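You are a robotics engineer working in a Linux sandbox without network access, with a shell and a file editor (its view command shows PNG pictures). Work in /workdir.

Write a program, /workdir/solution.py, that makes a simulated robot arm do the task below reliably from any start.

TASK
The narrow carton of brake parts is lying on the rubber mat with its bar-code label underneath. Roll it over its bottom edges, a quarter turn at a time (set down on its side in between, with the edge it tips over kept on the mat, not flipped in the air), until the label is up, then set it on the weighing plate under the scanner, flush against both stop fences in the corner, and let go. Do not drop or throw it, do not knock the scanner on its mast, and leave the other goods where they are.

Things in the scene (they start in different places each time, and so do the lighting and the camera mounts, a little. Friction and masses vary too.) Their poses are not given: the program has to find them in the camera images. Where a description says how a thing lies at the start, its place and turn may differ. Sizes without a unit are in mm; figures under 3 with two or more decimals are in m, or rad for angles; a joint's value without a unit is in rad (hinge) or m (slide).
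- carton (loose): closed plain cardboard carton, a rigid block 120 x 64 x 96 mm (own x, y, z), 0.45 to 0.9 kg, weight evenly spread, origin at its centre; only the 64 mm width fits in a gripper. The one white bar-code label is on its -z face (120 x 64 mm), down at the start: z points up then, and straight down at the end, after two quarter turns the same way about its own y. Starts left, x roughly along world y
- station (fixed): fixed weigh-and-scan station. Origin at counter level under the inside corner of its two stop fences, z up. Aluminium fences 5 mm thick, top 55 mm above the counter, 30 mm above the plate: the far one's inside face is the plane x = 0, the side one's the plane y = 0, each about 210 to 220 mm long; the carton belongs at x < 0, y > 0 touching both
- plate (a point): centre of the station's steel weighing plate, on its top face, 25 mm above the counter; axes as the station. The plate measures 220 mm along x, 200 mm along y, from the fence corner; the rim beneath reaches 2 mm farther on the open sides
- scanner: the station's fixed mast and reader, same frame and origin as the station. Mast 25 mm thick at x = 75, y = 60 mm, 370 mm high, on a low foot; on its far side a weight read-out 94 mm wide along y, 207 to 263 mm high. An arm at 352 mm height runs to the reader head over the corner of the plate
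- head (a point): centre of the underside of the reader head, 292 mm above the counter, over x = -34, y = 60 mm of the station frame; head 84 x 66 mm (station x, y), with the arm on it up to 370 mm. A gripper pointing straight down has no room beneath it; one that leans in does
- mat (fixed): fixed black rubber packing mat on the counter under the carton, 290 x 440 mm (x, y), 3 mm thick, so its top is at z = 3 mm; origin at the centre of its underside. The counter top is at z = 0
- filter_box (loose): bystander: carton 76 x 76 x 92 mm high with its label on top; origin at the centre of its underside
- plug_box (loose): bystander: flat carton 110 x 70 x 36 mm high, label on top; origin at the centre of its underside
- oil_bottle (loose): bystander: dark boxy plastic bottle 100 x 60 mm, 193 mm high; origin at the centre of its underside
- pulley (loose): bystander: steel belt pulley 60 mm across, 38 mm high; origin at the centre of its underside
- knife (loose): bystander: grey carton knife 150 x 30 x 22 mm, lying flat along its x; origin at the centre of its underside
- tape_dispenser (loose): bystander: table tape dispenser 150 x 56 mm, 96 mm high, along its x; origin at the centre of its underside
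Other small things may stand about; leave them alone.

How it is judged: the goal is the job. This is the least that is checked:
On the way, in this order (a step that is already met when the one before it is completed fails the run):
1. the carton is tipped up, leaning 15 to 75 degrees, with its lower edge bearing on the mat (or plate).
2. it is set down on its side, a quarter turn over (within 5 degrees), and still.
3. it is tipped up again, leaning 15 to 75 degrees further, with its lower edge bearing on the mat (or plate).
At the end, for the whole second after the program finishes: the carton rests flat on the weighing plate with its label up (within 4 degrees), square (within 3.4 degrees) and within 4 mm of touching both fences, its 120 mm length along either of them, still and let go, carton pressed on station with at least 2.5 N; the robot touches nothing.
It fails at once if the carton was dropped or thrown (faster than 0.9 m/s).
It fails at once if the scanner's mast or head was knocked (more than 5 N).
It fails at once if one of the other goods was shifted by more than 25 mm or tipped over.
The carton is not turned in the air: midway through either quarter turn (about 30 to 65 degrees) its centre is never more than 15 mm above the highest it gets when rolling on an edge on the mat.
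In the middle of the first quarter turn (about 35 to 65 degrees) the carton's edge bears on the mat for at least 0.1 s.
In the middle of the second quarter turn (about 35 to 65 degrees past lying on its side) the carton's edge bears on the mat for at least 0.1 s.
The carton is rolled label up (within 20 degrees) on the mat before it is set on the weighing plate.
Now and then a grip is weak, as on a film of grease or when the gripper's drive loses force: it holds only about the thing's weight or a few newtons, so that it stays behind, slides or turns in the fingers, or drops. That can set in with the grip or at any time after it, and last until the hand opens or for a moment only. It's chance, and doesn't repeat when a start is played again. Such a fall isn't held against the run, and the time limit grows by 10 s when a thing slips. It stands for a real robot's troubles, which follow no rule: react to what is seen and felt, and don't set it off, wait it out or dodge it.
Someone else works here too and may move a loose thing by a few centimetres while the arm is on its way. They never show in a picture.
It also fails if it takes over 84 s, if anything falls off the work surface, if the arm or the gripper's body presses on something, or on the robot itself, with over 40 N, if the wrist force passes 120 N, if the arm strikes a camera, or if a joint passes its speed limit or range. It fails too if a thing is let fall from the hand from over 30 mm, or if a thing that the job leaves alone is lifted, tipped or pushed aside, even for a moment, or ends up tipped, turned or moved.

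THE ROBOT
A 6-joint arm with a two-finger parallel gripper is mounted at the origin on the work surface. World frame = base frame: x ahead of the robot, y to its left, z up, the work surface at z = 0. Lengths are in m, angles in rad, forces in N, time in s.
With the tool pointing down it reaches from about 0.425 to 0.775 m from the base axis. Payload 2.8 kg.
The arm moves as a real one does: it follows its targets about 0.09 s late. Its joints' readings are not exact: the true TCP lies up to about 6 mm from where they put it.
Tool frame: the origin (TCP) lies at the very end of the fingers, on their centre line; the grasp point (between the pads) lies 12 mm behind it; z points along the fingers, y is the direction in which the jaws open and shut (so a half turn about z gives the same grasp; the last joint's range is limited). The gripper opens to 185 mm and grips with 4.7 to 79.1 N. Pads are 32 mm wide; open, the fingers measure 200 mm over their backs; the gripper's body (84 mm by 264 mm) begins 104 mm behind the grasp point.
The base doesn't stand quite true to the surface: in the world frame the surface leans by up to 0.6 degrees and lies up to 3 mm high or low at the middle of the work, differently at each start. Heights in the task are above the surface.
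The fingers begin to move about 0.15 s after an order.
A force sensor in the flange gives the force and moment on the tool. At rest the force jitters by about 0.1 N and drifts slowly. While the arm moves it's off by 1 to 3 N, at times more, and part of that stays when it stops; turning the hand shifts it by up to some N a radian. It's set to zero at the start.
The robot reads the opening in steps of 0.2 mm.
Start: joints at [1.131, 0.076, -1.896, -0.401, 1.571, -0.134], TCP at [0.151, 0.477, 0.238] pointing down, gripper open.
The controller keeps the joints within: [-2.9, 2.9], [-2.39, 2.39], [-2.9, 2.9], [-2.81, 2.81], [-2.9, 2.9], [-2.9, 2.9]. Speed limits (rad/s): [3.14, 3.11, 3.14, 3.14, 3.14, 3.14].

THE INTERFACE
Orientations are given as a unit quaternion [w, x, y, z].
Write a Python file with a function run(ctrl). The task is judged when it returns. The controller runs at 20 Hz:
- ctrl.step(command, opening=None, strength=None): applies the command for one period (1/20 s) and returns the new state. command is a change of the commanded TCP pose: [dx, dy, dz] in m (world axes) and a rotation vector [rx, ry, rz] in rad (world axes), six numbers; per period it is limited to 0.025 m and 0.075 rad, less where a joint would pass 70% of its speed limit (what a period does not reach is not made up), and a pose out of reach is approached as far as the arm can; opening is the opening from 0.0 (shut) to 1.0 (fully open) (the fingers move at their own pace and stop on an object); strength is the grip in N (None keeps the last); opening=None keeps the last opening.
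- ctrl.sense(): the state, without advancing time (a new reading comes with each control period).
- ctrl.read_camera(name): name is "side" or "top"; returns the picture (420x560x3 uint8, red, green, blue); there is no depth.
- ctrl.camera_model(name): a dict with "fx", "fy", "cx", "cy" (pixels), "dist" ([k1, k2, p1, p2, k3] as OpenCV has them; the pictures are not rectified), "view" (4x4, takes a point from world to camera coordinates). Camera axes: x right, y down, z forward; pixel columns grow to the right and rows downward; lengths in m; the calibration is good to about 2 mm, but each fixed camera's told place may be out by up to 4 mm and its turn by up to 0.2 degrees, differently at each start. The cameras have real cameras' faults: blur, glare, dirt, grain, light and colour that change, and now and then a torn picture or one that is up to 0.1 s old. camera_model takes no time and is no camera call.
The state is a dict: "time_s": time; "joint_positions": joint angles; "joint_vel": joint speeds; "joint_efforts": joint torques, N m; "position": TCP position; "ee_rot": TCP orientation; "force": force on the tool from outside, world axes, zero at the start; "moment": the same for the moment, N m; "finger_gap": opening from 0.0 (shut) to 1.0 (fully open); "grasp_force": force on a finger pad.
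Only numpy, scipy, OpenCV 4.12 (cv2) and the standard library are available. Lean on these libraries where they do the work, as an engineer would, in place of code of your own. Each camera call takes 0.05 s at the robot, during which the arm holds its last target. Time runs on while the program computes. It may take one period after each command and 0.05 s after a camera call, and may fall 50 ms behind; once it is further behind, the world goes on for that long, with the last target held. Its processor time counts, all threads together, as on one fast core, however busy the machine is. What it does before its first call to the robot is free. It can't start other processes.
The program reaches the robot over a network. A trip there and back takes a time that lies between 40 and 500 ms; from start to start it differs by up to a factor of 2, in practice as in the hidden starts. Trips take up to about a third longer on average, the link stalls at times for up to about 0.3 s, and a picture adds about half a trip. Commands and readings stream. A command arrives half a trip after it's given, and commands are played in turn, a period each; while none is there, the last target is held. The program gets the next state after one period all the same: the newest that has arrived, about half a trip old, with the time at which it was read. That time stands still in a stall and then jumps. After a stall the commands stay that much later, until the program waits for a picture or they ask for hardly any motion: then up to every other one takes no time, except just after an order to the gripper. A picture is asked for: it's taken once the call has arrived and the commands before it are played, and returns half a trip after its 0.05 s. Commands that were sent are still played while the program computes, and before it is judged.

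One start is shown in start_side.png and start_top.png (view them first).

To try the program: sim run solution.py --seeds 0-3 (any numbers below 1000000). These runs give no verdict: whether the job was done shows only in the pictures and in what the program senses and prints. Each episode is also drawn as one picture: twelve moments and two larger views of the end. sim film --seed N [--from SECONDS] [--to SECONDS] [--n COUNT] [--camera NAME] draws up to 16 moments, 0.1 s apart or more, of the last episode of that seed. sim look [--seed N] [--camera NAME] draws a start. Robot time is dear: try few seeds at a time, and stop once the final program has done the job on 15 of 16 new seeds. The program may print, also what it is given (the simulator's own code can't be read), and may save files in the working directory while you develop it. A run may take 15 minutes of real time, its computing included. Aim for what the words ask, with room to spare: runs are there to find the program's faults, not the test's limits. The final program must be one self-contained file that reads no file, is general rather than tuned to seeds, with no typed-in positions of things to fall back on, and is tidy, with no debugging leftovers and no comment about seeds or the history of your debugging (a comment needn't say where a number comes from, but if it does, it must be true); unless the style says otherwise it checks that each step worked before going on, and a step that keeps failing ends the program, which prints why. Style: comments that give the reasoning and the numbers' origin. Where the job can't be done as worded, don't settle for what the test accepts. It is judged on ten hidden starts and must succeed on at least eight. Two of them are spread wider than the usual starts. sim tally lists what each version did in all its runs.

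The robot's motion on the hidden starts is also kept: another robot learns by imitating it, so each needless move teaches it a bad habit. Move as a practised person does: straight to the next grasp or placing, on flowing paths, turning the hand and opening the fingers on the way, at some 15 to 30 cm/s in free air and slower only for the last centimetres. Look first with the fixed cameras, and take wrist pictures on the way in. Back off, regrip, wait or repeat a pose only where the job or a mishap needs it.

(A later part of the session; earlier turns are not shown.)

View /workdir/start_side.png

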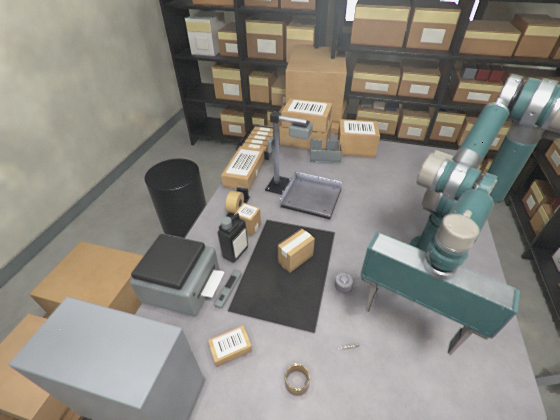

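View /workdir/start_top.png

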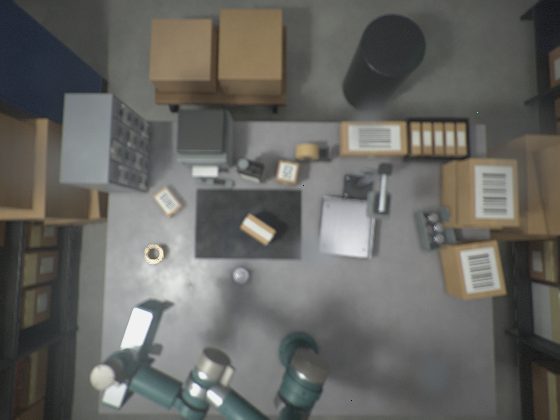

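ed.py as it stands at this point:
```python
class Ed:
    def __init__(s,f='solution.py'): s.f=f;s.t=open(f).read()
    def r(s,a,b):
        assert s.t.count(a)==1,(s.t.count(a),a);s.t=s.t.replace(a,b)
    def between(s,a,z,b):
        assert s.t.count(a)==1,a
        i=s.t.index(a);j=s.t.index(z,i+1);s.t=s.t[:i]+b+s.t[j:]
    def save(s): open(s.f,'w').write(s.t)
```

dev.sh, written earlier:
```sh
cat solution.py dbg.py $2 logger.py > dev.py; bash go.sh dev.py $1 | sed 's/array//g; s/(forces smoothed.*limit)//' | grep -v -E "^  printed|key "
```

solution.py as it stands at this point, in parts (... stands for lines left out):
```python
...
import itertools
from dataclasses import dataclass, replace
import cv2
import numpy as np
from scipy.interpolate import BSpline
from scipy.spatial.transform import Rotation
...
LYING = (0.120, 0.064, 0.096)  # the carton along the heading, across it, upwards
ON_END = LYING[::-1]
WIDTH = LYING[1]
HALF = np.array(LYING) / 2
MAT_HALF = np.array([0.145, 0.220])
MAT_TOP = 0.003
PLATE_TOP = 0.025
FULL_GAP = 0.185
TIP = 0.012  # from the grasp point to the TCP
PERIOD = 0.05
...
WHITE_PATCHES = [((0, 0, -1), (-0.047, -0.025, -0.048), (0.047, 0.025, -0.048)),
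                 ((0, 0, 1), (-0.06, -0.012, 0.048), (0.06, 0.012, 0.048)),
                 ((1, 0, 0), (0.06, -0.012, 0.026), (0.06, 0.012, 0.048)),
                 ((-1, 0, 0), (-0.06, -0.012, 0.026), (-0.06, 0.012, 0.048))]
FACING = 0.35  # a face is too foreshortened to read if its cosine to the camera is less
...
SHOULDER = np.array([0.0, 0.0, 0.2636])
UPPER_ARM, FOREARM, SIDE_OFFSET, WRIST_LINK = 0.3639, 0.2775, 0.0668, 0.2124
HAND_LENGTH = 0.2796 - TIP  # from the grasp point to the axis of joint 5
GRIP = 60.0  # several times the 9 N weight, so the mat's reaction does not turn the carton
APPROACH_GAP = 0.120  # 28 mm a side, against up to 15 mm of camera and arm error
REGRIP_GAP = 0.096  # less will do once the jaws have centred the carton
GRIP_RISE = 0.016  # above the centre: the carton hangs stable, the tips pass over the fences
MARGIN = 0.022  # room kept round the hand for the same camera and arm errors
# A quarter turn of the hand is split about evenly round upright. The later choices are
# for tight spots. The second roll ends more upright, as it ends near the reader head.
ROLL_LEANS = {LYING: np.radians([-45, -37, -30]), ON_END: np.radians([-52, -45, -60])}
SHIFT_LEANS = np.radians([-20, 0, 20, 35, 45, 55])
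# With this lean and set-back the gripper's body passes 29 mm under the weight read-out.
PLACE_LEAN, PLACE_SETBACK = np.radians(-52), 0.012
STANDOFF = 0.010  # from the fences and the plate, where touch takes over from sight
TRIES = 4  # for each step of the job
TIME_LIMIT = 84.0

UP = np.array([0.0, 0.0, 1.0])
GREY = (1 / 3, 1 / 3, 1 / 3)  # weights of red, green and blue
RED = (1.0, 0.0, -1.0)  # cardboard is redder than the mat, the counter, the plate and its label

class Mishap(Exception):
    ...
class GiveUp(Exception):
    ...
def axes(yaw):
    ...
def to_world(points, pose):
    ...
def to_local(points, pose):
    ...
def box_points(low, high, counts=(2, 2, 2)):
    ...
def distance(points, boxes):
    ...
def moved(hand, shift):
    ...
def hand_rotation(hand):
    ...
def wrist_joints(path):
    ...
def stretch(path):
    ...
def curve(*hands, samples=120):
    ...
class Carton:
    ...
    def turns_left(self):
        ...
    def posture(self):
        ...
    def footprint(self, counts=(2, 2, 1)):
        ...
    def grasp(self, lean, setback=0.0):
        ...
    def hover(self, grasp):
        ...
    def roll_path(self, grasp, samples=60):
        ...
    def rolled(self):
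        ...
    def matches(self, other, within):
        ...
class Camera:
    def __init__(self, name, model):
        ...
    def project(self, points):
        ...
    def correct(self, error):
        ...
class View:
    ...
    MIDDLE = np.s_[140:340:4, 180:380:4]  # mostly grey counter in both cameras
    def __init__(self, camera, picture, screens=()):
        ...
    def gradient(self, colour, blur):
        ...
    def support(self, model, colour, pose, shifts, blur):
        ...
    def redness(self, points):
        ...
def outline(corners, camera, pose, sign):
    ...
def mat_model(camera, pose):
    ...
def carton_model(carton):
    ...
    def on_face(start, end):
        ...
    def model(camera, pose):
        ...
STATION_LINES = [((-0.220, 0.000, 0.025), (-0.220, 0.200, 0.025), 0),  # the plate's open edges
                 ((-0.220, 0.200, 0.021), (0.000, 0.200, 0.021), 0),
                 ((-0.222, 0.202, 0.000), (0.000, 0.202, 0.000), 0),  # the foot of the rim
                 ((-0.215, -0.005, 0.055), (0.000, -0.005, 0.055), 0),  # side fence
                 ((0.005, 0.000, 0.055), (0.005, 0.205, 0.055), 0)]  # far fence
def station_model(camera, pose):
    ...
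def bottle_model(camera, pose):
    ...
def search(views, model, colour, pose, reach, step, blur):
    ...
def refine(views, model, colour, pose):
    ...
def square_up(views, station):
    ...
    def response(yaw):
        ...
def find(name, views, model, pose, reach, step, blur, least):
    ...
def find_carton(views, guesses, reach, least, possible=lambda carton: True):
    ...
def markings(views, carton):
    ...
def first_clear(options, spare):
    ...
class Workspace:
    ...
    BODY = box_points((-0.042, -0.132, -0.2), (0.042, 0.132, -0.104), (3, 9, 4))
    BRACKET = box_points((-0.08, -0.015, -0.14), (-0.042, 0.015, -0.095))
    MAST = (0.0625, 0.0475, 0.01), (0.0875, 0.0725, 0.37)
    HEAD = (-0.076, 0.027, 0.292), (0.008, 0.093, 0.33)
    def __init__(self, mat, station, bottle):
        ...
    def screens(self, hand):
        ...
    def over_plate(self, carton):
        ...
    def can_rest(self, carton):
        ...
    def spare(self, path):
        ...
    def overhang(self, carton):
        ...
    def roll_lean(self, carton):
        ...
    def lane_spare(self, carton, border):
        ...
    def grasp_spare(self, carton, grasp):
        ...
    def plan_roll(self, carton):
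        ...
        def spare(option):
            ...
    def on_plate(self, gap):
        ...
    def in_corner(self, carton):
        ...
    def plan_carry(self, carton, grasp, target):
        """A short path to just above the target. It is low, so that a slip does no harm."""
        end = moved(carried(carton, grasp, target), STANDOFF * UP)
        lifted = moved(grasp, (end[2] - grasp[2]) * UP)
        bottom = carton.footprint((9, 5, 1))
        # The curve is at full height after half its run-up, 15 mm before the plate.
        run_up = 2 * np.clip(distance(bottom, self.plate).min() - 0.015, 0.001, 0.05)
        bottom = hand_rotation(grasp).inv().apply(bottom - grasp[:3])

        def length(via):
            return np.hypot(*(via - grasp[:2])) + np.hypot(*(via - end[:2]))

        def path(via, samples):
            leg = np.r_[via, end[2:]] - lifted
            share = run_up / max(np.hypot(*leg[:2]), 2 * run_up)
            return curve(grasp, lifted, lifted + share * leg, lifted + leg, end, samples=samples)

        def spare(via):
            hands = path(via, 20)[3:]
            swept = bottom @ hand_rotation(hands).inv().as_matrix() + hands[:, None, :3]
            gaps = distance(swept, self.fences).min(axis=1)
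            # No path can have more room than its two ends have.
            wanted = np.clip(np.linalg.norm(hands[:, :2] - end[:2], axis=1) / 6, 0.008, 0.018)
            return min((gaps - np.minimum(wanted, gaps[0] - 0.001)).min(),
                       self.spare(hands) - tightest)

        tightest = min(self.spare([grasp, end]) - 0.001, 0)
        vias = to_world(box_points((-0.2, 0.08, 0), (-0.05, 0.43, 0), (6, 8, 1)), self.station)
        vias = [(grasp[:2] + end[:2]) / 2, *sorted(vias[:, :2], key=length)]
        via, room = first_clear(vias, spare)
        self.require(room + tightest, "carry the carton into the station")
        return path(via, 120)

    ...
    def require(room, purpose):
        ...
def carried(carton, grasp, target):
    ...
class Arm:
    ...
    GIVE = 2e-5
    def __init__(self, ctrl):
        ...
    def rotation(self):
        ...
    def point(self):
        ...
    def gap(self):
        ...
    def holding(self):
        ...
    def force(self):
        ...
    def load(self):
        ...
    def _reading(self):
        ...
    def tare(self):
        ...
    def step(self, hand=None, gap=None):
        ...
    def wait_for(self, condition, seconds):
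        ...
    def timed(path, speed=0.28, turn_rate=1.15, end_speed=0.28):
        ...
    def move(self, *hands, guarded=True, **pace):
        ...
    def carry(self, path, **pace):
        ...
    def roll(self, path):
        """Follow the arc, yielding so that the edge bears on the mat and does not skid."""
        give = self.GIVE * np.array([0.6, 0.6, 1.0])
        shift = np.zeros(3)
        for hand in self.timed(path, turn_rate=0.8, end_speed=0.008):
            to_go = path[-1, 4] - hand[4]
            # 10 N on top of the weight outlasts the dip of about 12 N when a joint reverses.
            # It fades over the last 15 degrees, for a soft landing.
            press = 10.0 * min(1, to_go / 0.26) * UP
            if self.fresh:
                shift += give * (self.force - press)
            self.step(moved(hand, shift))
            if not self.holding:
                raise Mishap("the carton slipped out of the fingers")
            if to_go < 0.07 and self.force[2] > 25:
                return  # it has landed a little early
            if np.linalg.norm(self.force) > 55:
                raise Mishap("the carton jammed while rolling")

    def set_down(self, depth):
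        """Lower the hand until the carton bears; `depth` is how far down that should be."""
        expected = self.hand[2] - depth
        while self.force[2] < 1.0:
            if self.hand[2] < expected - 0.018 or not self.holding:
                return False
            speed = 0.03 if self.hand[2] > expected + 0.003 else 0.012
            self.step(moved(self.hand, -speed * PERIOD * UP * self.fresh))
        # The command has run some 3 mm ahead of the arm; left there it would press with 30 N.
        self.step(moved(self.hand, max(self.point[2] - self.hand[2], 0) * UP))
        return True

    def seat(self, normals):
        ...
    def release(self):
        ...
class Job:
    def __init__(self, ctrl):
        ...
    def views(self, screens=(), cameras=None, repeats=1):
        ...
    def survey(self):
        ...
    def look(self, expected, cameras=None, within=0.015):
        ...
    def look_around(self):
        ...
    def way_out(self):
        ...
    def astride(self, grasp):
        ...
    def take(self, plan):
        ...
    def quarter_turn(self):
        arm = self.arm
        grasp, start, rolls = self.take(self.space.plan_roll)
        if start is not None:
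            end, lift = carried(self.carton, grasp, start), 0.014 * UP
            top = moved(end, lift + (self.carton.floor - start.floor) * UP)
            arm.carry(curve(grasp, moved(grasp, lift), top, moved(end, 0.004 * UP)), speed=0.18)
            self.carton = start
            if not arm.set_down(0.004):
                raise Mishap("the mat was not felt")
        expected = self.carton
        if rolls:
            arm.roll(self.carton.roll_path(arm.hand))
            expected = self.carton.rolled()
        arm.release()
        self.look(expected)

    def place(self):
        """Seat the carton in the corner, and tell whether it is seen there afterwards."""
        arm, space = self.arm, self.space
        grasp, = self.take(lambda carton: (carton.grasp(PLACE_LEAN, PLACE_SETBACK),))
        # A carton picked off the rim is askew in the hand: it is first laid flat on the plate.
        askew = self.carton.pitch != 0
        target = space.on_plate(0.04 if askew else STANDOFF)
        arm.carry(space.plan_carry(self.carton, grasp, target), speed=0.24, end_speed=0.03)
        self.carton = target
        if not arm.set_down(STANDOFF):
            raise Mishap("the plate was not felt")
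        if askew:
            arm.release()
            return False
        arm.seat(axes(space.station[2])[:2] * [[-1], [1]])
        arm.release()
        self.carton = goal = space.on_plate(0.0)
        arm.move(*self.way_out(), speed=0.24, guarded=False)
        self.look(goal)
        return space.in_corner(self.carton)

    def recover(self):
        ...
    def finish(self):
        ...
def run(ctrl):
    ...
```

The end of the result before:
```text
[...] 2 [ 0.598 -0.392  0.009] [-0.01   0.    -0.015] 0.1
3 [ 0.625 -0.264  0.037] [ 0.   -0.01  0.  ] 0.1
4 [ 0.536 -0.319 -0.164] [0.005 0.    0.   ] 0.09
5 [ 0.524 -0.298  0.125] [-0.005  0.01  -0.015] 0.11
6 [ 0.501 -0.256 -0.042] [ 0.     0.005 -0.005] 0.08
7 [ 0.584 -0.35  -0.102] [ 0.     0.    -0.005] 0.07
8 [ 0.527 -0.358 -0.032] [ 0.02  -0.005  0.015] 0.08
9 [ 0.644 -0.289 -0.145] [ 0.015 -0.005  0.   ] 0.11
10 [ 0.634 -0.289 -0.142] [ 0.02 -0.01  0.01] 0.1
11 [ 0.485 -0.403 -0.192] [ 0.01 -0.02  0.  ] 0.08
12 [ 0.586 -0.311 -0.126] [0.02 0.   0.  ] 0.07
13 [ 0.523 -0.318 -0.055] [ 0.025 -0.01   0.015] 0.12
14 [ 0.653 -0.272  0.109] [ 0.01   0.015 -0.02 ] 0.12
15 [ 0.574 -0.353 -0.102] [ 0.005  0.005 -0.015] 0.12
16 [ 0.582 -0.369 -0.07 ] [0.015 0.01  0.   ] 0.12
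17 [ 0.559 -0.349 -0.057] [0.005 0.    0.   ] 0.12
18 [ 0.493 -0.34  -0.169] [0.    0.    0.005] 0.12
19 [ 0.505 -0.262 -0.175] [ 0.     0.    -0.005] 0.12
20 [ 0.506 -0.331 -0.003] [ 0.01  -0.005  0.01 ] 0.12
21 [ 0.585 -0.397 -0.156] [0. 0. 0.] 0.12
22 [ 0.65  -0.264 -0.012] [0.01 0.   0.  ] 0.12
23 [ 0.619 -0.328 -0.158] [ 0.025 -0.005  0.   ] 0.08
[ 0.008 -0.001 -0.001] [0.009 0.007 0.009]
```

```bash
cd /workdir; cat > probe_gap.py <<'E'

_fin=Job.finish
def _finish(s):
    _fin(s);a=s.arm;st=s.space.station;H=lambda x,y,z:np.r_[to_world([x,y,z],st),st[2]-np.pi/2,PLACE_LEAN]
    a.step(gap=0.)
    for name,p,d in(('side fence',H(-.032,.150,.056),-axes(st[2])[1]),('far fence',H(-.086,.07,.056),axes(st[2])[0])):
        v=moved(p,axes(st[2])[1]*(.03 if name[0]=='s' else .1))
        a.move(v,v,p,guarded=False,speed=.15)
        for _ in range(4):a.step()
        f0=a.force;T=[]
        for i in range(90):
            a.step(moved(a.hand,d*.0003));T.append(((a.point-p[:3])@d*1e3,-(a.force-f0)@d))
            if T[-1][1]>8:break
        print(' PROBE',name,' '.join('%.1f:%.1f'%t for t in T[-22:]))
        a.move(p,guarded=False);a.move(v,guarded=False)
Job.finish=_finish
E
bash dev.sh 30-33 probe_gap.py
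```

```text
seed 30: ran (37.04 s, 0.73 s of it while the program computed)
  peaks : {'wrist_N': 53.03, 'joint_speed': 0.47}
     see 2 [0.69, 0.55, 0.29, 0.84, '0.74'] (([ 0.554,  0.258, -2.195]), ([  40.,   49., -624.]), 2, 0.003, 0.0)
     plan lean 0 [ 0.515  0.289 -1.571] False
     see 2 [0.84, '0.61'] (([ 0.554,  0.256, -2.195]), ([-0., -2.,  0.]), 2, 0.003, 0.0)
     carry t5.2+0.9 max[2. 3. 8.] grip60 load [0. 0. 0. 0. 0. 0.]
     set_down t6.0+0.5 max[3. 7. 8.] grip60 went [ 0.   0.  -3.5] endF [ 2.8 -4.4  7. ]
     see 2 [0.82, '0.76'] (([ 0.515,  0.29 , -1.524]), ([ 0.,  1., 47.]), 2, 0.003, 0.0)
     plan lean -45 None True
     roll t8.6+2.5 max[ 4. 16. 25.] grip59 shift [-0.7 -1.9 -0.4] Fz [ 9. 16.  4.  7. 12. 13. 10. -1.  2.  5.  2.  2.]
     see 2 [0.76, '0.77'] (([ 0.516,  0.18 , -1.491]), ([-4., -2., 33.]), 1, 0.003, 0.0)
     plan lean -52 None True
     roll t13.8+2.2 max[ 6. 30. 47.] grip45 shift [-1.8  0.2 -6. ] Fz [-3.  7. -1.  2.  5.  5.  4. -3. -5. -1. -1.]
     see 2 [0.73, '0.76'] (([ 0.525,  0.074, -1.484]), ([0., 1., 7.]), 0, 0.003, 0.0)
     carry t18.9+1.9 max[ 4.  3. 10.] grip60 load [-3.5 -3.   9.5  6.8  6.5  7.2  6.5  6.8  6.8  7.1  6.8  6.2]
     set_down t20.8+0.8 max[2. 3. 6.] grip60 went [ 0.   0.  -7.8] endF [-1.8 -3.2  4.1]
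     seat t21.5+2.4 max[15. 33. 11.] grip60 went [18.9  8.7  0.7] endF [-12.   -5.9   2. ]
     see 2 [0.67, '0.53'] (([ 0.543, -0.256, -1.521]), ([ 0., -8.,  7.]), 0, 0.025, 0.0)
     PROBE side fence 4.2:-0.1 4.5:-0.3 4.8:-0.0 5.1:-0.1 5.4:0.4 5.6:0.3 6.0:0.3 6.3:0.4 6.6:0.1 6.8:0.7 7.2:0.3 7.5:0.8 7.8:0.6 8.0:0.0 8.4:0.2 8.7:0.1 8.9:1.4 9.0:2.8 9.2:4.0 9.3:5.1 9.4:6.6 9.5:8.0
     PROBE far fence 6.3:-0.3 6.6:-0.4 6.9:-0.6 7.3:-0.5 7.7:-0.4 8.1:-0.5 8.5:-0.4 8.9:-0.3 9.2:-0.1 9.6:-0.4 9.9:0.0 10.3:0.2 10.6:0.5 10.9:0.3 11.2:1.4 11.4:2.2 11.7:2.2 12.0:1.8 12.2:4.3 12.5:5.7 12.7:6.8 12.9:8.6
    Done: the carton lies label up against both fences.
seed 31: ran (33.75 s, 0.84 s of it while the program computed)
  peaks : {'wrist_N': 27.23, 'joint_speed': 0.48}; upsets: ['carton was moved 18 mm at 2.7 s']
     see 2 [0.7, 0.51, 0.28, 0.78, '0.73'] (([ 0.547,  0.245, -1.661]), ([ 30.,  35., -90.]), 2, 0.003, 0.0)
     plan lean -37 [ 0.516  0.29  -1.571] True
     see 1 [0.65, '0.79'] (([ 0.547,  0.263, -1.687]), ([  0.,  18., -26.]), 2, 0.003, 0.0)
     plan lean -37 [ 0.516  0.29  -1.571] True
     carry t5.2+0.6 max[ 3.  4. 10.] grip60 load [-3.1  6.8  6.9 11. ]
     set_down t5.8+0.5 max[3. 9. 9.] grip60 went [ 0.  0. -3.] endF [ 2.6 -8.8  8.3]
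     roll t6.3+2.4 max[ 7. 10. 11.] grip60 shift [-1.6  0.2 -3.5] Fz [ 5.  6. -1.  3.  8.  6.  2. -0. 11.  7.  7.  5.]
     see 2 [0.67, '0.78'] (([ 0.516,  0.179, -1.557]), ([ 0., -4., 14.]), 1, 0.003, 0.0)
     plan lean -52 None True
     roll t11.9+2.4 max[7. 6. 9.] grip60 shift [-1.6 -0.2 -6.8] Fz [-1. -6. -6. -2.  5.  8.  3.  0. -4. -3.  4.  6.]
     see 2 [0.62, '0.79'] (([ 0.519,  0.068, -1.55 ]), ([ 1., -3.,  7.]), 0, 0.003, 0.0)
     carry t17.3+2.0 max[ 4.  4. 12.] grip60 load [-0.3 12.   7.4  8.8  7.9  8.4  8.3  8.3  8.4  8.6  7.5  7.7  7.8]
     set_down t19.3+0.9 max[2. 3. 8.] grip60 went [  0.   0. -11.] endF [-2.3 -2.5  6.3]
     seat t20.2+1.6 max[23. 15.  8.] grip60 went [11.4  9.6  0.2] endF [-22.5 -14.7   6.2]
     see 2 [0.62, '0.70'] (([ 0.55 , -0.285, -1.55 ]), ([ 0., -1., 40.]), 0, 0.025, 0.0)
     PROBE side fence 1.8:0.5 2.1:0.5 2.4:0.4 2.7:0.2 3.0:0.2 3.3:0.8 3.6:0.4 3.9:0.6 4.2:0.7 4.5:0.8 4.8:0.8 5.1:0.8 5.4:0.9 5.7:0.8 6.0:0.7 6.3:0.8 6.4:1.9 6.6:3.0 6.7:4.0 6.9:5.8 7.0:7.4 7.1:8.6
     PROBE far fence 4.1:0.3 4.3:0.2 4.5:-0.3 4.8:-0.1 5.0:0.3 5.2:0.7 5.4:0.3 5.7:0.6 5.9:1.0 6.3:0.9 6.7:0.6 7.1:0.8 7.5:1.5 8.0:1.5 8.4:0.9 8.8:1.0 9.2:0.9 9.6:0.5 9.9:1.8 10.1:4.2 10.3:6.8 10.5:8.1
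    Done: the carton lies label up against both fences.
seed 32: ran (34.14 s, 0.75 s of it while the program computed)
  peaks : {'wrist_N': 46.04, 'joint_speed': 0.5}
     see 2 [0.72, 0.48, 0.36, 0.84, '0.83'] (([ 0.501,  0.24 , -1.864]), ([ -14.,   26., -293.]), 2, 0.003, 0.0)
     plan lean -45 [ 0.495  0.294 -1.571] True
     see 1 [0.84, '0.83'] (([ 0.502,  0.242, -1.864]), ([1., 2., 0.]), 2, 0.003, 0.0)
     carry t4.9+0.7 max[ 4.  2. 11.] grip60 load [4.6 6.5 6.6 8.3]
     set_down t5.6+0.5 max[1. 7. 8.] grip60 went [ 0.   0.  -3.2] endF [ 1.2 -6.6  7.2]
     roll t6.1+2.5 max[ 6.  8. 22.] grip60 shift [-0.6 -0.8  2.8] Fz [ 7.  9.  3. 11. 18. 19. 18.  2. 15. 20.  5.  6.]
     see 2 [0.83, '0.87'] (([ 0.494,  0.186, -1.578]), ([-1., -1., -7.]), 1, 0.003, 0.0)
     plan lean -52 None True
     roll t11.4+2.2 max[ 5. 22. 50.] grip54 shift [-1.8 -0.8  0. ] Fz [-3. 10.  3. 14. 16. 15. 14.  1.  5.  8.  5.]
     see 2 [0.79, '0.81'] (([ 0.493,  0.08 , -1.571]), ([1., 3., 7.]), 0, 0.003, 0.0)
     carry t16.2+2.0 max[ 4.  3. 11.] grip60 load [ 1.7 11.2  7.4  7.9  8.2  8.2  7.9  8.1  8.2  7.6  7.8  7.5  7.6]
     set_down t18.2+0.9 max[3. 2. 7.] grip60 went [  0.    0.  -10.9] endF [-2.7 -2.3  5.3]
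     seat t19.1+1.6 max[24. 25. 20.] grip60 went [ 9.2 12.7  0.4] endF [-22.6 -25.1  19.6]
     see 2 [0.68, '0.80'] (([ 0.467, -0.272, -1.636]), ([-1., -1.,  7.]), 0, 0.025, 0.0)
     PROBE side fence 6.4:0.3 6.7:0.1 7.0:0.4 7.3:0.4 7.6:0.3 7.9:0.7 8.2:0.8 8.5:0.5 8.8:0.2 9.1:-0.2 9.4:0.2 9.7:0.2 10.0:0.3 10.3:0.1 10.6:0.1 10.9:-0.2 11.2:0.6 11.3:2.4 11.5:2.7 11.7:4.5 11.8:6.0 11.9:8.1
     PROBE far fence 6.8:0.3 7.1:0.3 7.4:-0.4 7.6:-0.4 8.0:0.1 8.3:0.2 8.7:-0.4 9.2:0.2 9.5:0.4 9.8:0.5 10.2:0.7 10.5:0.8 10.8:0.8 11.1:1.0 11.5:0.7 11.8:0.8 12.1:0.6 12.4:0.8 12.7:2.2 12.8:4.9 13.0:7.5 13.1:9.4
    Done: the carton lies label up against both fences.
seed 33: ran (34.2 s, 0.85 s of it while the program computed)
  peaks : {'wrist_N': 43.21, 'joint_speed': 0.62}; upsets: ['carton was moved 18 mm at 2.7 s']
     see 2 [0.66, 0.44, 0.32, 0.87, '0.75'] (([ 0.435,  0.285, -1.784]), ([ -78.,   73., -213.]), 2, 0.003, 0.0)
     plan lean -45 [ 0.433  0.292 -1.571] True
     see 1 [0.9, '0.84'] (([ 0.453,  0.291, -1.791]), ([18.,  6., -7.]), 2, 0.003, 0.0)
     plan lean -45 [ 0.453  0.292 -1.571] True
     carry t5.0+0.5 max[ 3.  1. 11.] grip60 load [ 4.  12.1  7.1]
     set_down t5.5+0.6 max[ 3.  7. 14.] grip60 went [ 0.   0.  -2.9] endF [ 2.6 -6.7 14. ]
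     roll t6.1+2.1 max[19. 15. 36.] grip60 shift [-3.2 -1.6  5.4] Fz [ 7.  4.  4.  3. 19. 25. 24. 17. -0. 13.]
     see 2 [0.84, '0.84'] (([ 0.452,  0.181, -1.564]), ([-1., -3.,  7.]), 1, 0.003, 0.0)
     plan lean -52 None True
     roll t11.2+2.5 max[ 4.  8. 26.] grip60 shift [-0.3 -0.2 -2.6] Fz [-2.  9.  4.  7. 13. 11.  8. -2.  7. 10.  4.  3.]
     see 2 [0.73, '0.83'] (([ 0.451,  0.075, -1.571]), ([-2.,  2., -7.]), 0, 0.003, 0.0)
     carry t16.4+2.2 max[ 4.  4. 11.] grip56 load [-2.7 10.9  8.3  8.4  8.8  8.7  8.7  8.7  8.9  9.2  8.3  8.6  7.9  8.   8.2]
     set_down t18.6+0.4 max[4. 1. 9.] grip60 went [ 0.   0.  -3.1] endF [-4.3  0.1  8.9]
     seat t19.0+1.8 max[19. 14. 13.] grip60 went [14.6 12.9  0.4] endF [-18.9 -11.4   2.1]
     see 2 [0.67, '0.89'] (([ 0.477, -0.329, -1.485]), ([-2.,  3.,  7.]), 0, 0.025, 0.0)
     PROBE side fence 5.6:-0.4 5.9:-0.3 6.2:-0.3 6.5:-0.1 6.8:-0.3 7.1:-0.4 7.4:-0.3 7.7:-0.2 8.0:-0.3 8.3:-0.2 8.6:-0.1 8.9:-0.3 9.2:0.1 9.5:0.0 9.8:-0.1 10.1:0.7 10.3:1.9 10.5:2.6 10.7:3.0 10.9:5.5 11.1:7.8 11.2:9.7
     PROBE far fence 8.7:0.8 9.0:0.7 9.3:0.8 9.6:0.7 9.9:0.6 10.2:0.4 10.5:0.9 10.8:0.8 11.1:1.2 11.4:1.7 11.7:1.3 12.0:1.2 12.3:1.1 12.6:1.0 12.9:0.8 13.2:0.6 13.5:0.7 13.7:1.5 13.9:3.9 14.0:5.8 14.1:7.3 14.3:8.5
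    Done: the carton lies label up against both fences.
seed 30 drawn, picture: /workdir/pics/film_36_30.png
seed 31 drawn, picture: /workdir/pics/film_36_31.png
seed 32 drawn, picture: /workdir/pics/film_36_32.png
seed 33 drawn, picture: /workdir/pics/film_36_33.png
4 run
```

```bash
cd /workdir; python3 - <<'E'
from ed import Ed
e=Ed()
e.r("STANDOFF = 0.010  # from the fences and the plate, where touch takes over from sight\n","STANDOFF = 0.010  # from the fences, where touch takes over from sight\nLIFT = 0.016  # above what the carton is carried over; the counter's lean and the arm's error take 10\n")
e.r("target), STANDOFF * UP)","target), LIFT * UP)")
e.r("arm.set_down(STANDOFF)","arm.set_down(LIFT)")
e.r("expected + 0.003 else","expected + 0.005 else")
e.r("start), 0.014 * UP","start), LIFT * UP")
e.r('''                shift += give * (self.force - press)
''','''                shift += give * (self.force - press)
                # Once the hand takes some of the weight, the edge is about to lift: go down faster.
                shift[2] += 2 * self.GIVE * min(self.force[2], 0)
''')
e.between('''                raise Mishap("the mat was not felt")''',"    def place(self",'''                raise Mishap("the mat was not felt")
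            if not rolls:
                arm.release()
                self.look(start)
                return
            # The arc only fits if the carton has kept its place in the fingers.
            self.look(start, self.cameras[:1])
            if not self.carton.matches(start, 0.01):
                raise Mishap("the carton shifted in the fingers")
            self.carton = start
        arm.roll(self.carton.roll_path(arm.hand))
        arm.release()
        self.look(self.carton.rolled())

''')
e.save()
E
cat > inj.py <<'E'

_seedkey={5598775:'roll1',5688099:'shift',5725484:'carry',5457192:'rim',5423989:'roll2',5618174:'seat'}
_ji=Job.__init__
def _i(s,ctrl):
    _ji(s,ctrl);mode=_seedkey[int(abs(ctrl.camera_model('side')['view'][0][3])*1e7)];st=ctrl.step;S={'n':0,'on':0};print(' INJECT',mode)
    def step(c,o=None,g=None):
        import sys
        f=sys._getframe();N=[]
        while f:N.append(f.f_code.co_name);f=f.f_back
        k=s.carton.turns_left;y=to_local(s.arm.hand[:3],s.space.station)[1]
        hit={'roll1':'roll' in N and k==2,'roll2':'roll' in N and k==1 and s.arm.hand[4]>-.5,'shift':'carry' in N,'carry':'carry' in N and k==0 and y<.42,'rim':'carry' in N and k==0 and y<.29,'seat':'seat' in N}[mode]
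        if hit and S['on']==0: S['on']=1;print(' weak at',s.arm.state['time_s']);return st(c,0.0646/.185,4.7)
        return st(c,o,g)
    ctrl.step=step
Job.__init__=_i
E
bash dev.sh 0-5 inj.py | cut -c1-230
```

```text
seed 0: ran (31.07 s, 1.25 s of it while the program computed)
  peaks : {'wrist_N': 29.55, 'joint_speed': 0.5}
     see 2 [0.66, 0.47, 0.38, 0.86, '0.85'] (([ 0.483,  0.33 , -1.517]), ([-34., 118.,  54.]), 2, 0.003, 0.0)
     INJECT roll1
     plan lean -45 None True
     see 1 [0.85, '0.77'] (([ 0.482,  0.329, -1.524]), ([-1., -1., -7.]), 2, 0.003, 0.0)
     weak at 4.7917
     roll t4.8+2.5 max[3. 8. 8.] grip0 shift [-0.3 -0.  -9.1] Fz [ 8. -7.  0.  0.  1.  0.  1.  1.  1.  1.  1.  1.]
     see 2 [0.34, '0.23'] None
     see 2 [0.46, '0.44', 0.6, '0.01', 0.85, '0.85'] (([ 0.487,  0.323, -1.524]), ([ -3., 117.,  47.]), 2, 0.003, 0.0)
     plan lean -45 None True
     see 1 [0.85, '0.80'] (([ 0.485,  0.322, -1.524]), ([-2., -1.,  0.]), 2, 0.003, 0.0)
     roll t12.0+2.5 max[ 9. 10. 18.] grip60 shift [-2.8 -1.4  0.2] Fz [ 6. 11. -1.  8. 12. 13. 13.  2. 12. 16.  7.  7.]
     see 2 [0.83, '0.87'] (([ 0.493,  0.211, -1.531]), ([ 2., -4., -7.]), 1, 0.003, 0.0)
     plan lean -52 None True
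     roll t17.2+2.4 max[ 8. 10. 27.] grip60 shift [-1.9 -0.6 -1.2] Fz [-3.  4. 13.  8. 10. 13. 13.  6.  3. 12.  8.  9.]
     see 2 [0.78, '0.83'] (([ 0.5  ,  0.103, -1.531]), ([ 2., -1.,  0.]), 0, 0.003, 0.0)
     carry t22.4+2.4 max[3. 2. 9.] grip60 load [4.9 9.9 5.6 6.5 7.4 6.9 7.1 7.  7.1 7.1 7.2 6.9 6.8 6.4 6.5]
     set_down t24.7+1.2 max[1. 2. 6.] grip60 went [  0.    0.  -18.1] endF [-0.9 -2.3  4.7]
     seat t26.0+1.8 max[20. 28. 10.] grip60 went [10.4  6.6  0.2] endF [-19.9 -14.2   1.2]
     see 2 [0.74, '0.81'] (([ 0.566, -0.317, -1.766]), ([-2.,  6.,  7.]), 0, 0.025, 0.0)
    Done: the carton lies label up against both fences.
seed 1: ran (29.37 s, 2.02 s of it while the program computed)
  peaks : {'wrist_N': 55.97, 'joint_speed': 0.57}
     see 2 [0.7, 0.48, 0.34, 0.88, '0.81'] (([ 0.465,  0.162, -1.687]), ([ -48.,  -53., -116.]), 2, 0.003, 0.0)
     INJECT shift
     plan lean -45 [ 0.473  0.295 -1.571] True
     see 1 [0.87, '0.70'] (([ 0.465,  0.162, -1.701]), ([  1.,   0., -14.]), 2, 0.003, 0.0)
     weak at 5.5
     carry t5.5+0.5 max[7. 2. 8.] grip0 load [1.2 4.8 4.4]
    During the first quarter turn, the carton slipped or caught on something.
     set_down t6.0+0.0 max[0. 1. 1.] grip0 went [0.  0.  0.4] endF [ 0.1 -0.8 -1. ]
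     see 2 [0.47, '0.54', 0.74, '0.27', 0.85, '0.73'] (([ 0.466,  0.2  , -1.64 ]), ([ -3., -27., -69.]), 2, 0.003, 0.0)
     plan lean -45 [ 0.473  0.295 -1.571] True
     carry t8.1+0.9 max[3. 2. 7.] grip60 load [3.9 4.7 4.4 5.5 5.6 6.6]
     set_down t9.0+0.5 max[ 7.  7. 18.] grip60 went [ 0.   0.  -2.5] endF [ 7.1 -7.3 17.6]
     see 1 [0.87, '0.77'] (([ 0.472,  0.305, -1.59 ]), ([ -1.,  11., -19.]), 2, 0.003, 0.0)
    During the first quarter turn, the carton shifted in the fingers.
     set_down t9.6+0.2 max[ 8.  9. 20.] grip60 went [0. 0. 0.] endF [ 8.1 -8.8 20.1]
     see 2 [0.51, '0.57', 0.82, '0.32', 0.88, '0.77'] (([ 0.472,  0.301, -1.578]), ([-1.,  7., -7.]), 2, 0.003, 0.0)
     plan lean -45 None True
     roll t11.5+1.9 max[23. 17. 47.] grip60 shift [-12.1  -2.3  20.9] Fz [ 5. 12. 15. 25. 35. 42. 38. 20. 21.]
    During the first quarter turn, the carton jammed while rolling.
     set_down t13.4+0.0 max[26. 17. 49.] grip60 went [0.  0.  9.6] endF [ 25.9 -17.2  49. ]
     see 2 [0.48, '0.65', 0.86, '0.87', 0.64, '-0.05'] (([ 0.468,  0.186, -1.564]), ([-1., -3.,  7.]), 1, 0.003, 0.0)
     plan lean -52 None True
     roll t16.4+2.5 max[ 6. 13. 26.] grip60 shift [ 0.9 -0.5  2.4] Fz [ 8. 26.  4. 11. 19. 16. 13. -0. 10. 14.  4.  2.]
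     see 2 [0.72, '0.79'] (([ 0.465,  0.08 , -1.564]), ([-3.,  2.,  0.]), 0, 0.003, 0.0)
     carry t21.6+2.0 max[3. 3. 9.] grip60 load [-1.4  7.5  5.5  5.9  5.8  5.8  6.   5.4  6.2  5.7  5.6  5.2  5.4]
     set_down t23.6+1.1 max[4. 2. 7.] grip60 went [  0.    0.  -16.2] endF [-4.3 -1.6  7.3]
     seat t24.7+1.6 max[40. 32. 16.] grip60 went [12.1 13.2  0.3] endF [-40.5 -32.1  15.6]
     see 2 [0.71, '0.82'] (([ 0.566, -0.26 , -1.415]), ([ -2.,   0., -21.]), 0, 0.025, 0.0)
    Done: the carton lies label up against both fences.
seed 2: ran (27.4 s, 1.18 s of it while the program computed)
  peaks : {'wrist_N': 41.91, 'joint_speed': 0.53}; upsets: ['carton was moved 19 mm at 2.7 s']
     see 2 [0.7, 0.46, 0.3, 0.81, '0.86'] (([ 0.522,  0.338, -1.307]), ([  0., 124., 260.]), 2, 0.003, 0.0)
     INJECT carry
     plan lean -45 [ 0.501  0.334 -1.567] True
     see 1 [0.69, '0.81'] (([ 0.539,  0.332, -1.293]), ([18., -6., 14.]), 2, 0.003, 0.0)
     plan lean -45 [ 0.501  0.334 -1.567] True
     carry t5.0+0.7 max[2. 3. 9.] grip60 load [-1.1  4.8  4.1  4.8]
     set_down t5.6+0.5 max[ 6.  9. 12.] grip60 went [ 0.   0.  -2.8] endF [ 6.2 -8.6 12.5]
     see 1 [0.66, '0.79'] (([ 0.509,  0.334, -1.574]), ([ 8.,  0., -7.]), 2, 0.003, 0.0)
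     roll t6.2+2.6 max[ 6. 10. 15.] grip60 shift [-0.6 -2.1  1. ] Fz [ 9. 13.  3.  9. 13. 13. 12.  0. 10. 13.  5.  4.]
     see 2 [0.77, '0.83'] (([ 0.507,  0.224, -1.574]), ([ 6., -2., -7.]), 1, 0.003, 0.0)
     plan lean -52 None True
     roll t11.4+2.4 max[ 8.  8. 19.] grip60 shift [-2.1 -0.5 -2.7] Fz [-5.  8.  1.  8. 11. 10. 10.  1.  7.  9.  6.  6.]
     see 2 [0.65, '0.81'] (([ 0.514,  0.118, -1.567]), ([6., 3., 7.]), 0, 0.003, 0.0)
     weak at 17.1667
     carry t16.5+1.3 max[3. 2. 8.] grip0 load [5.3 6.9 4.4 5.3 4.1 5.7 5.2 5.3]
    During placing, the carton slipped or caught on something.
     set_down t17.8+0.1 max[4. 1. 1.] grip0 went [0.  0.  5.1] endF [ 3.8  0.5 -0.2]
     see 2 [0.59, '0.79', 0.3, '-0.56', 0.57, '0.66', 0.32, '-0.44', 0.55, '0.68'] (([ 0.54 , -0.091, -1.581]), ([  8.,  20., -14.]), 0, 0.003, 0.0)
     TIGHT carry the carton into the station -0.0038863740061057138
     carry t19.8+1.6 max[3. 2. 8.] grip60 load [-0.8  3.   6.9  4.   4.7  5.   5.1  4.8  4.5  4.4]
     set_down t21.4+1.0 max[2. 3. 5.] grip60 went [  0.    0.  -14.5] endF [-0.9 -2.7  4.5]
     seat t22.4+1.8 max[29. 20. 10.] grip60 went [12.6  4.7  0.5] endF [-28.7 -20.    9.1]
     see 2 [0.71, '0.81'] (([ 0.565, -0.335, -1.54 ]), ([-0., -2., 26.]), 0, 0.025, 0.0)
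    Done: the carton lies label up against both fences.
seed 3: ran (27.49 s, 1.87 s of it while the program computed)
  peaks : {'wrist_N': 55.88, 'joint_speed': 0.51}; upsets: ['carton was moved 25 mm at 2.9 s']
     see 2 [0.68, 0.46, 0.31, 0.78, '0.79'] (([ 0.511,  0.196, -1.668]), ([ -4., -14., -97.]), 2, 0.003, 0.0)
     INJECT rim
     plan lean -45 [ 0.495  0.29  -1.571] True
     see 1 [0.76, '0.83'] (([ 0.497,  0.216, -1.675]), ([-14.,  20.,  -7.]), 2, 0.003, 0.0)
     plan lean -45 [ 0.495  0.29  -1.571] True
     carry t5.8+0.8 max[5. 2. 7.] grip60 load [-0.5  4.7  4.1  5.   6.4]
     set_down t6.6+0.6 max[ 3.  5. 13.] grip60 went [ 0.   0.  -2.8] endF [ 3.4 -4.6 13.5]
     see 1 [0.76, '0.83'] (([ 0.497,  0.287, -1.557]), ([ 2., -3., 14.]), 2, 0.003, 0.0)
     roll t7.2+2.6 max[ 7. 10. 15.] grip60 shift [ 0.3  0.2 -4.9] Fz [12.  9.  2. -0.  3.  5.  4. -2. -3. 10.  1. -0.]
     see 2 [0.73, '0.82'] (([ 0.493,  0.181, -1.585]), ([ -2.,  -1., -14.]), 1, 0.003, 0.0)
     plan lean -52 None True
     roll t12.8+2.4 max[ 5.  7. 12.] grip60 shift [-0.4  0.2 -6.2] Fz [-2. 12.  0.  2.  6.  6.  4. -3.  5.  1.  3.  4.]
     see 2 [0.66, '0.78'] (([ 0.491,  0.075, -1.585]), ([-1.,  2.,  0.]), 0, 0.003, 0.0)
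     weak at 18.425
     carry t17.9+1.1 max[3. 4. 7.] grip0 load [1.5 7.3 5.6 6.3 5.5 5.6 3. ]
    During placing, the carton slipped or caught on something.
     set_down t19.1+0.1 max[0. 1. 1.] grip0 went [0. 0. 4.] endF [-0.3 -0.6  0.7]
     see 2 [0.59, '0.53', 0.37, '-0.42', 0.67, '0.77', 0.39, '-0.36', 0.65, '0.62'] (([ 0.55 , -0.091, -1.557]), ([-4., 22., 14.]), 0, 0.025, 0.0)
     carry t20.9+1.1 max[4. 4. 9.] grip59 load [-7.8  8.9  4.5  5.8  4.9  5.2  5.3]
     set_down t22.0+0.9 max[3. 2. 7.] grip59 went [  0.    0.  -14.1] endF [-3.2 -2.2  7.5]
     seat t22.9+1.3 max[32. 37. 20.] grip59 went [10.3 11.4  0.3] endF [-31.6 -37.1  20.3]
     see 2 [0.64, '0.80'] (([ 0.59 , -0.205, -1.526]), ([-0.,  0., 19.]), 0, 0.025, 0.0)
    Done: the carton lies label up against both fences.
seed 4: ran (23.23 s, 0.41 s of it while the program computed)
  peaks : {'wrist_N': 40.59, 'joint_speed': 0.53}
     see 2 [0.71, 0.48, 0.28, 0.73, '0.76'] (([ 0.425,  0.308, -1.755]), ([ -89.,   96., -184.]), 2, 0.003, 0.0)
     INJECT roll2
     plan lean -45 [ 0.434  0.311 -1.571] True
     see 1 [0.86, '0.83'] (([ 0.425,  0.308, -1.769]), ([  0.,   0., -14.]), 2, 0.003, 0.0)
     carry t4.2+0.6 max[ 2.  3. 11.] grip60 load [2.2 9.4 5.8]
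     set_down t4.8+0.6 max[ 4.  7. 10.] grip60 went [ 0.   0.  -3.3] endF [ 3.7 -6.6  9.6]
     see 1 [0.86, '0.82'] (([ 0.435,  0.311, -1.585]), ([  2.,  -1., -14.]), 2, 0.003, 0.0)
     roll t5.4+2.7 max[10.  9. 21.] grip60 shift [-2.1 -0.1  0.3] Fz [ 3. 10. -1.  8. 11. 11. 11.  3. 17. 12.  7.  7.]
     see 2 [0.61, '0.66'] (([ 0.433,  0.205, -1.571]), ([-1.,  2.,  0.]), 1, 0.003, 0.0)
     plan lean -52 None True
     weak at 11.4167
     roll t10.8+2.4 max[ 6. 10. 17.] grip1 shift [-1.1  0.4 -4.5] Fz [-6. 16.  5.  5.  9.  9. -1.  1.  2.  5.  7.  5.]
     see 2 [0.53, '0.58'] (([ 0.435,  0.093, -1.557]), ([ 2., -4., 14.]), 0, 0.003, 0.0)
     carry t15.8+2.0 max[ 4.  3. 11.] grip60 load [ 5.3 11.1  8.8  8.1  8.2  8.4  8.4  8.4  8.2  8.3  7.9  7.5  7.9]
     set_down t17.8+1.1 max[3. 4. 7.] grip60 went [  0.    0.  -15.7] endF [-3.  -4.3  5.8]
     seat t18.8+1.4 max[21. 32. 17.] grip60 went [ 9.  12.   0.2] endF [-21.1 -31.9  16.6]
     see 2 [0.63, '0.62'] (([ 0.513, -0.255, -1.718]), ([-1.,  0., 19.]), 0, 0.025, 0.0)
    Done: the carton lies label up against both fences.
seed 5: ran (28.65 s, 0.58 s of it while the program computed)
  peaks : {'wrist_N': 35.22, 'joint_speed': 0.55}
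     see 2 [0.71, 0.48, 0.37, 0.76, '0.53'] (([ 0.448,  0.287, -1.401]), ([-68.,  76., 170.]), 2, 0.003, 0.0)
     INJECT seat
     plan lean -45 None True
     see 1 [0.84, '0.79'] (([ 0.447,  0.288, -1.415]), ([ -1.,   1., -14.]), 2, 0.003, 0.0)
     roll t4.4+2.4 max[ 9. 18. 32.] grip60 shift [-0.9 -0.7  0.9] Fz [ 2. 26.  7.  3. 11. 15. 12.  4. -0. 12.  7.  3.]
     see 2 [0.7, '0.72'] (([ 0.463,  0.178, -1.434]), ([ -3.,  -3., -33.]), 1, 0.003, 0.0)
     plan lean -60 None True
     roll t9.9+2.4 max[ 6.  6. 14.] grip59 shift [-1.   0.6 -3. ] Fz [-2.  5.  2.  9. 14. 13. 10.  7. -1. 10.  7.  5.]
     see 2 [0.65, '0.67'] (([ 0.48 ,  0.072, -1.453]), ([  2.,   2., -19.]), 0, 0.003, 0.0)
     carry t14.9+1.9 max[ 2.  2. 10.] grip60 load [0.9 7.8 5.2 5.4 6.  5.6 5.5 5.8 5.5 5.7 5.  5.4]
     set_down t16.8+1.3 max[2. 1. 6.] grip60 went [  0.    0.  -19.1] endF [-2.3 -1.3  5.3]
     weak at 18.1167
     seat t18.1+2.3 max[ 8. 10. 10.] grip0 went [0. 0. 0.] endF [1.4 1.4 1.5]
    During placing, the fences were not felt.
     set_down t20.5+0.1 max[1. 2. 1.] grip5 went [0.  0.  1.1] endF [1.3 1.8 0.6]
     see 2 [0.57, '0.51', 0.55, '-0.20', 0.61, '0.61', 0.54, '0.00', 0.6, '0.59'] (([ 0.472, -0.229, -1.401]), ([ -1.,  -8., 170.]), 0, 0.025, 0.0)
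     carry t22.2+0.6 max[1. 1. 7.] grip60 load [-4.1  7.2  5.6  5.2]
     set_down t22.8+0.9 max[3. 2. 6.] grip60 went [  0.    0.  -14.4] endF [-3.1 -1.3  5.7]
     seat t23.8+1.8 max[30. 28. 10.] grip60 went [ 7.3 13.4  0.3] endF [-18.3 -27.7   9.3]
     see 2 [0.68, '0.81'] (([ 0.486, -0.244, -1.46 ]), ([  1.,  -3., -14.]), 0, 0.025, 0.0)
    Done: the carton lies label up against both fences.
seed 0 drawn, picture: /workdir/pics/film_42_0.png
seed 1 drawn, picture: /workdir/pics/film_42_1.png
seed 2 drawn, picture: /workdir/pics/film_42_2.png
seed 3 drawn, picture: /workdir/pics/film_42_3.png
seed 4 drawn, picture: /workdir/pics/film_42_4.png
seed 5 drawn, picture: /workdir/pics/film_42_5.png
6 run
```

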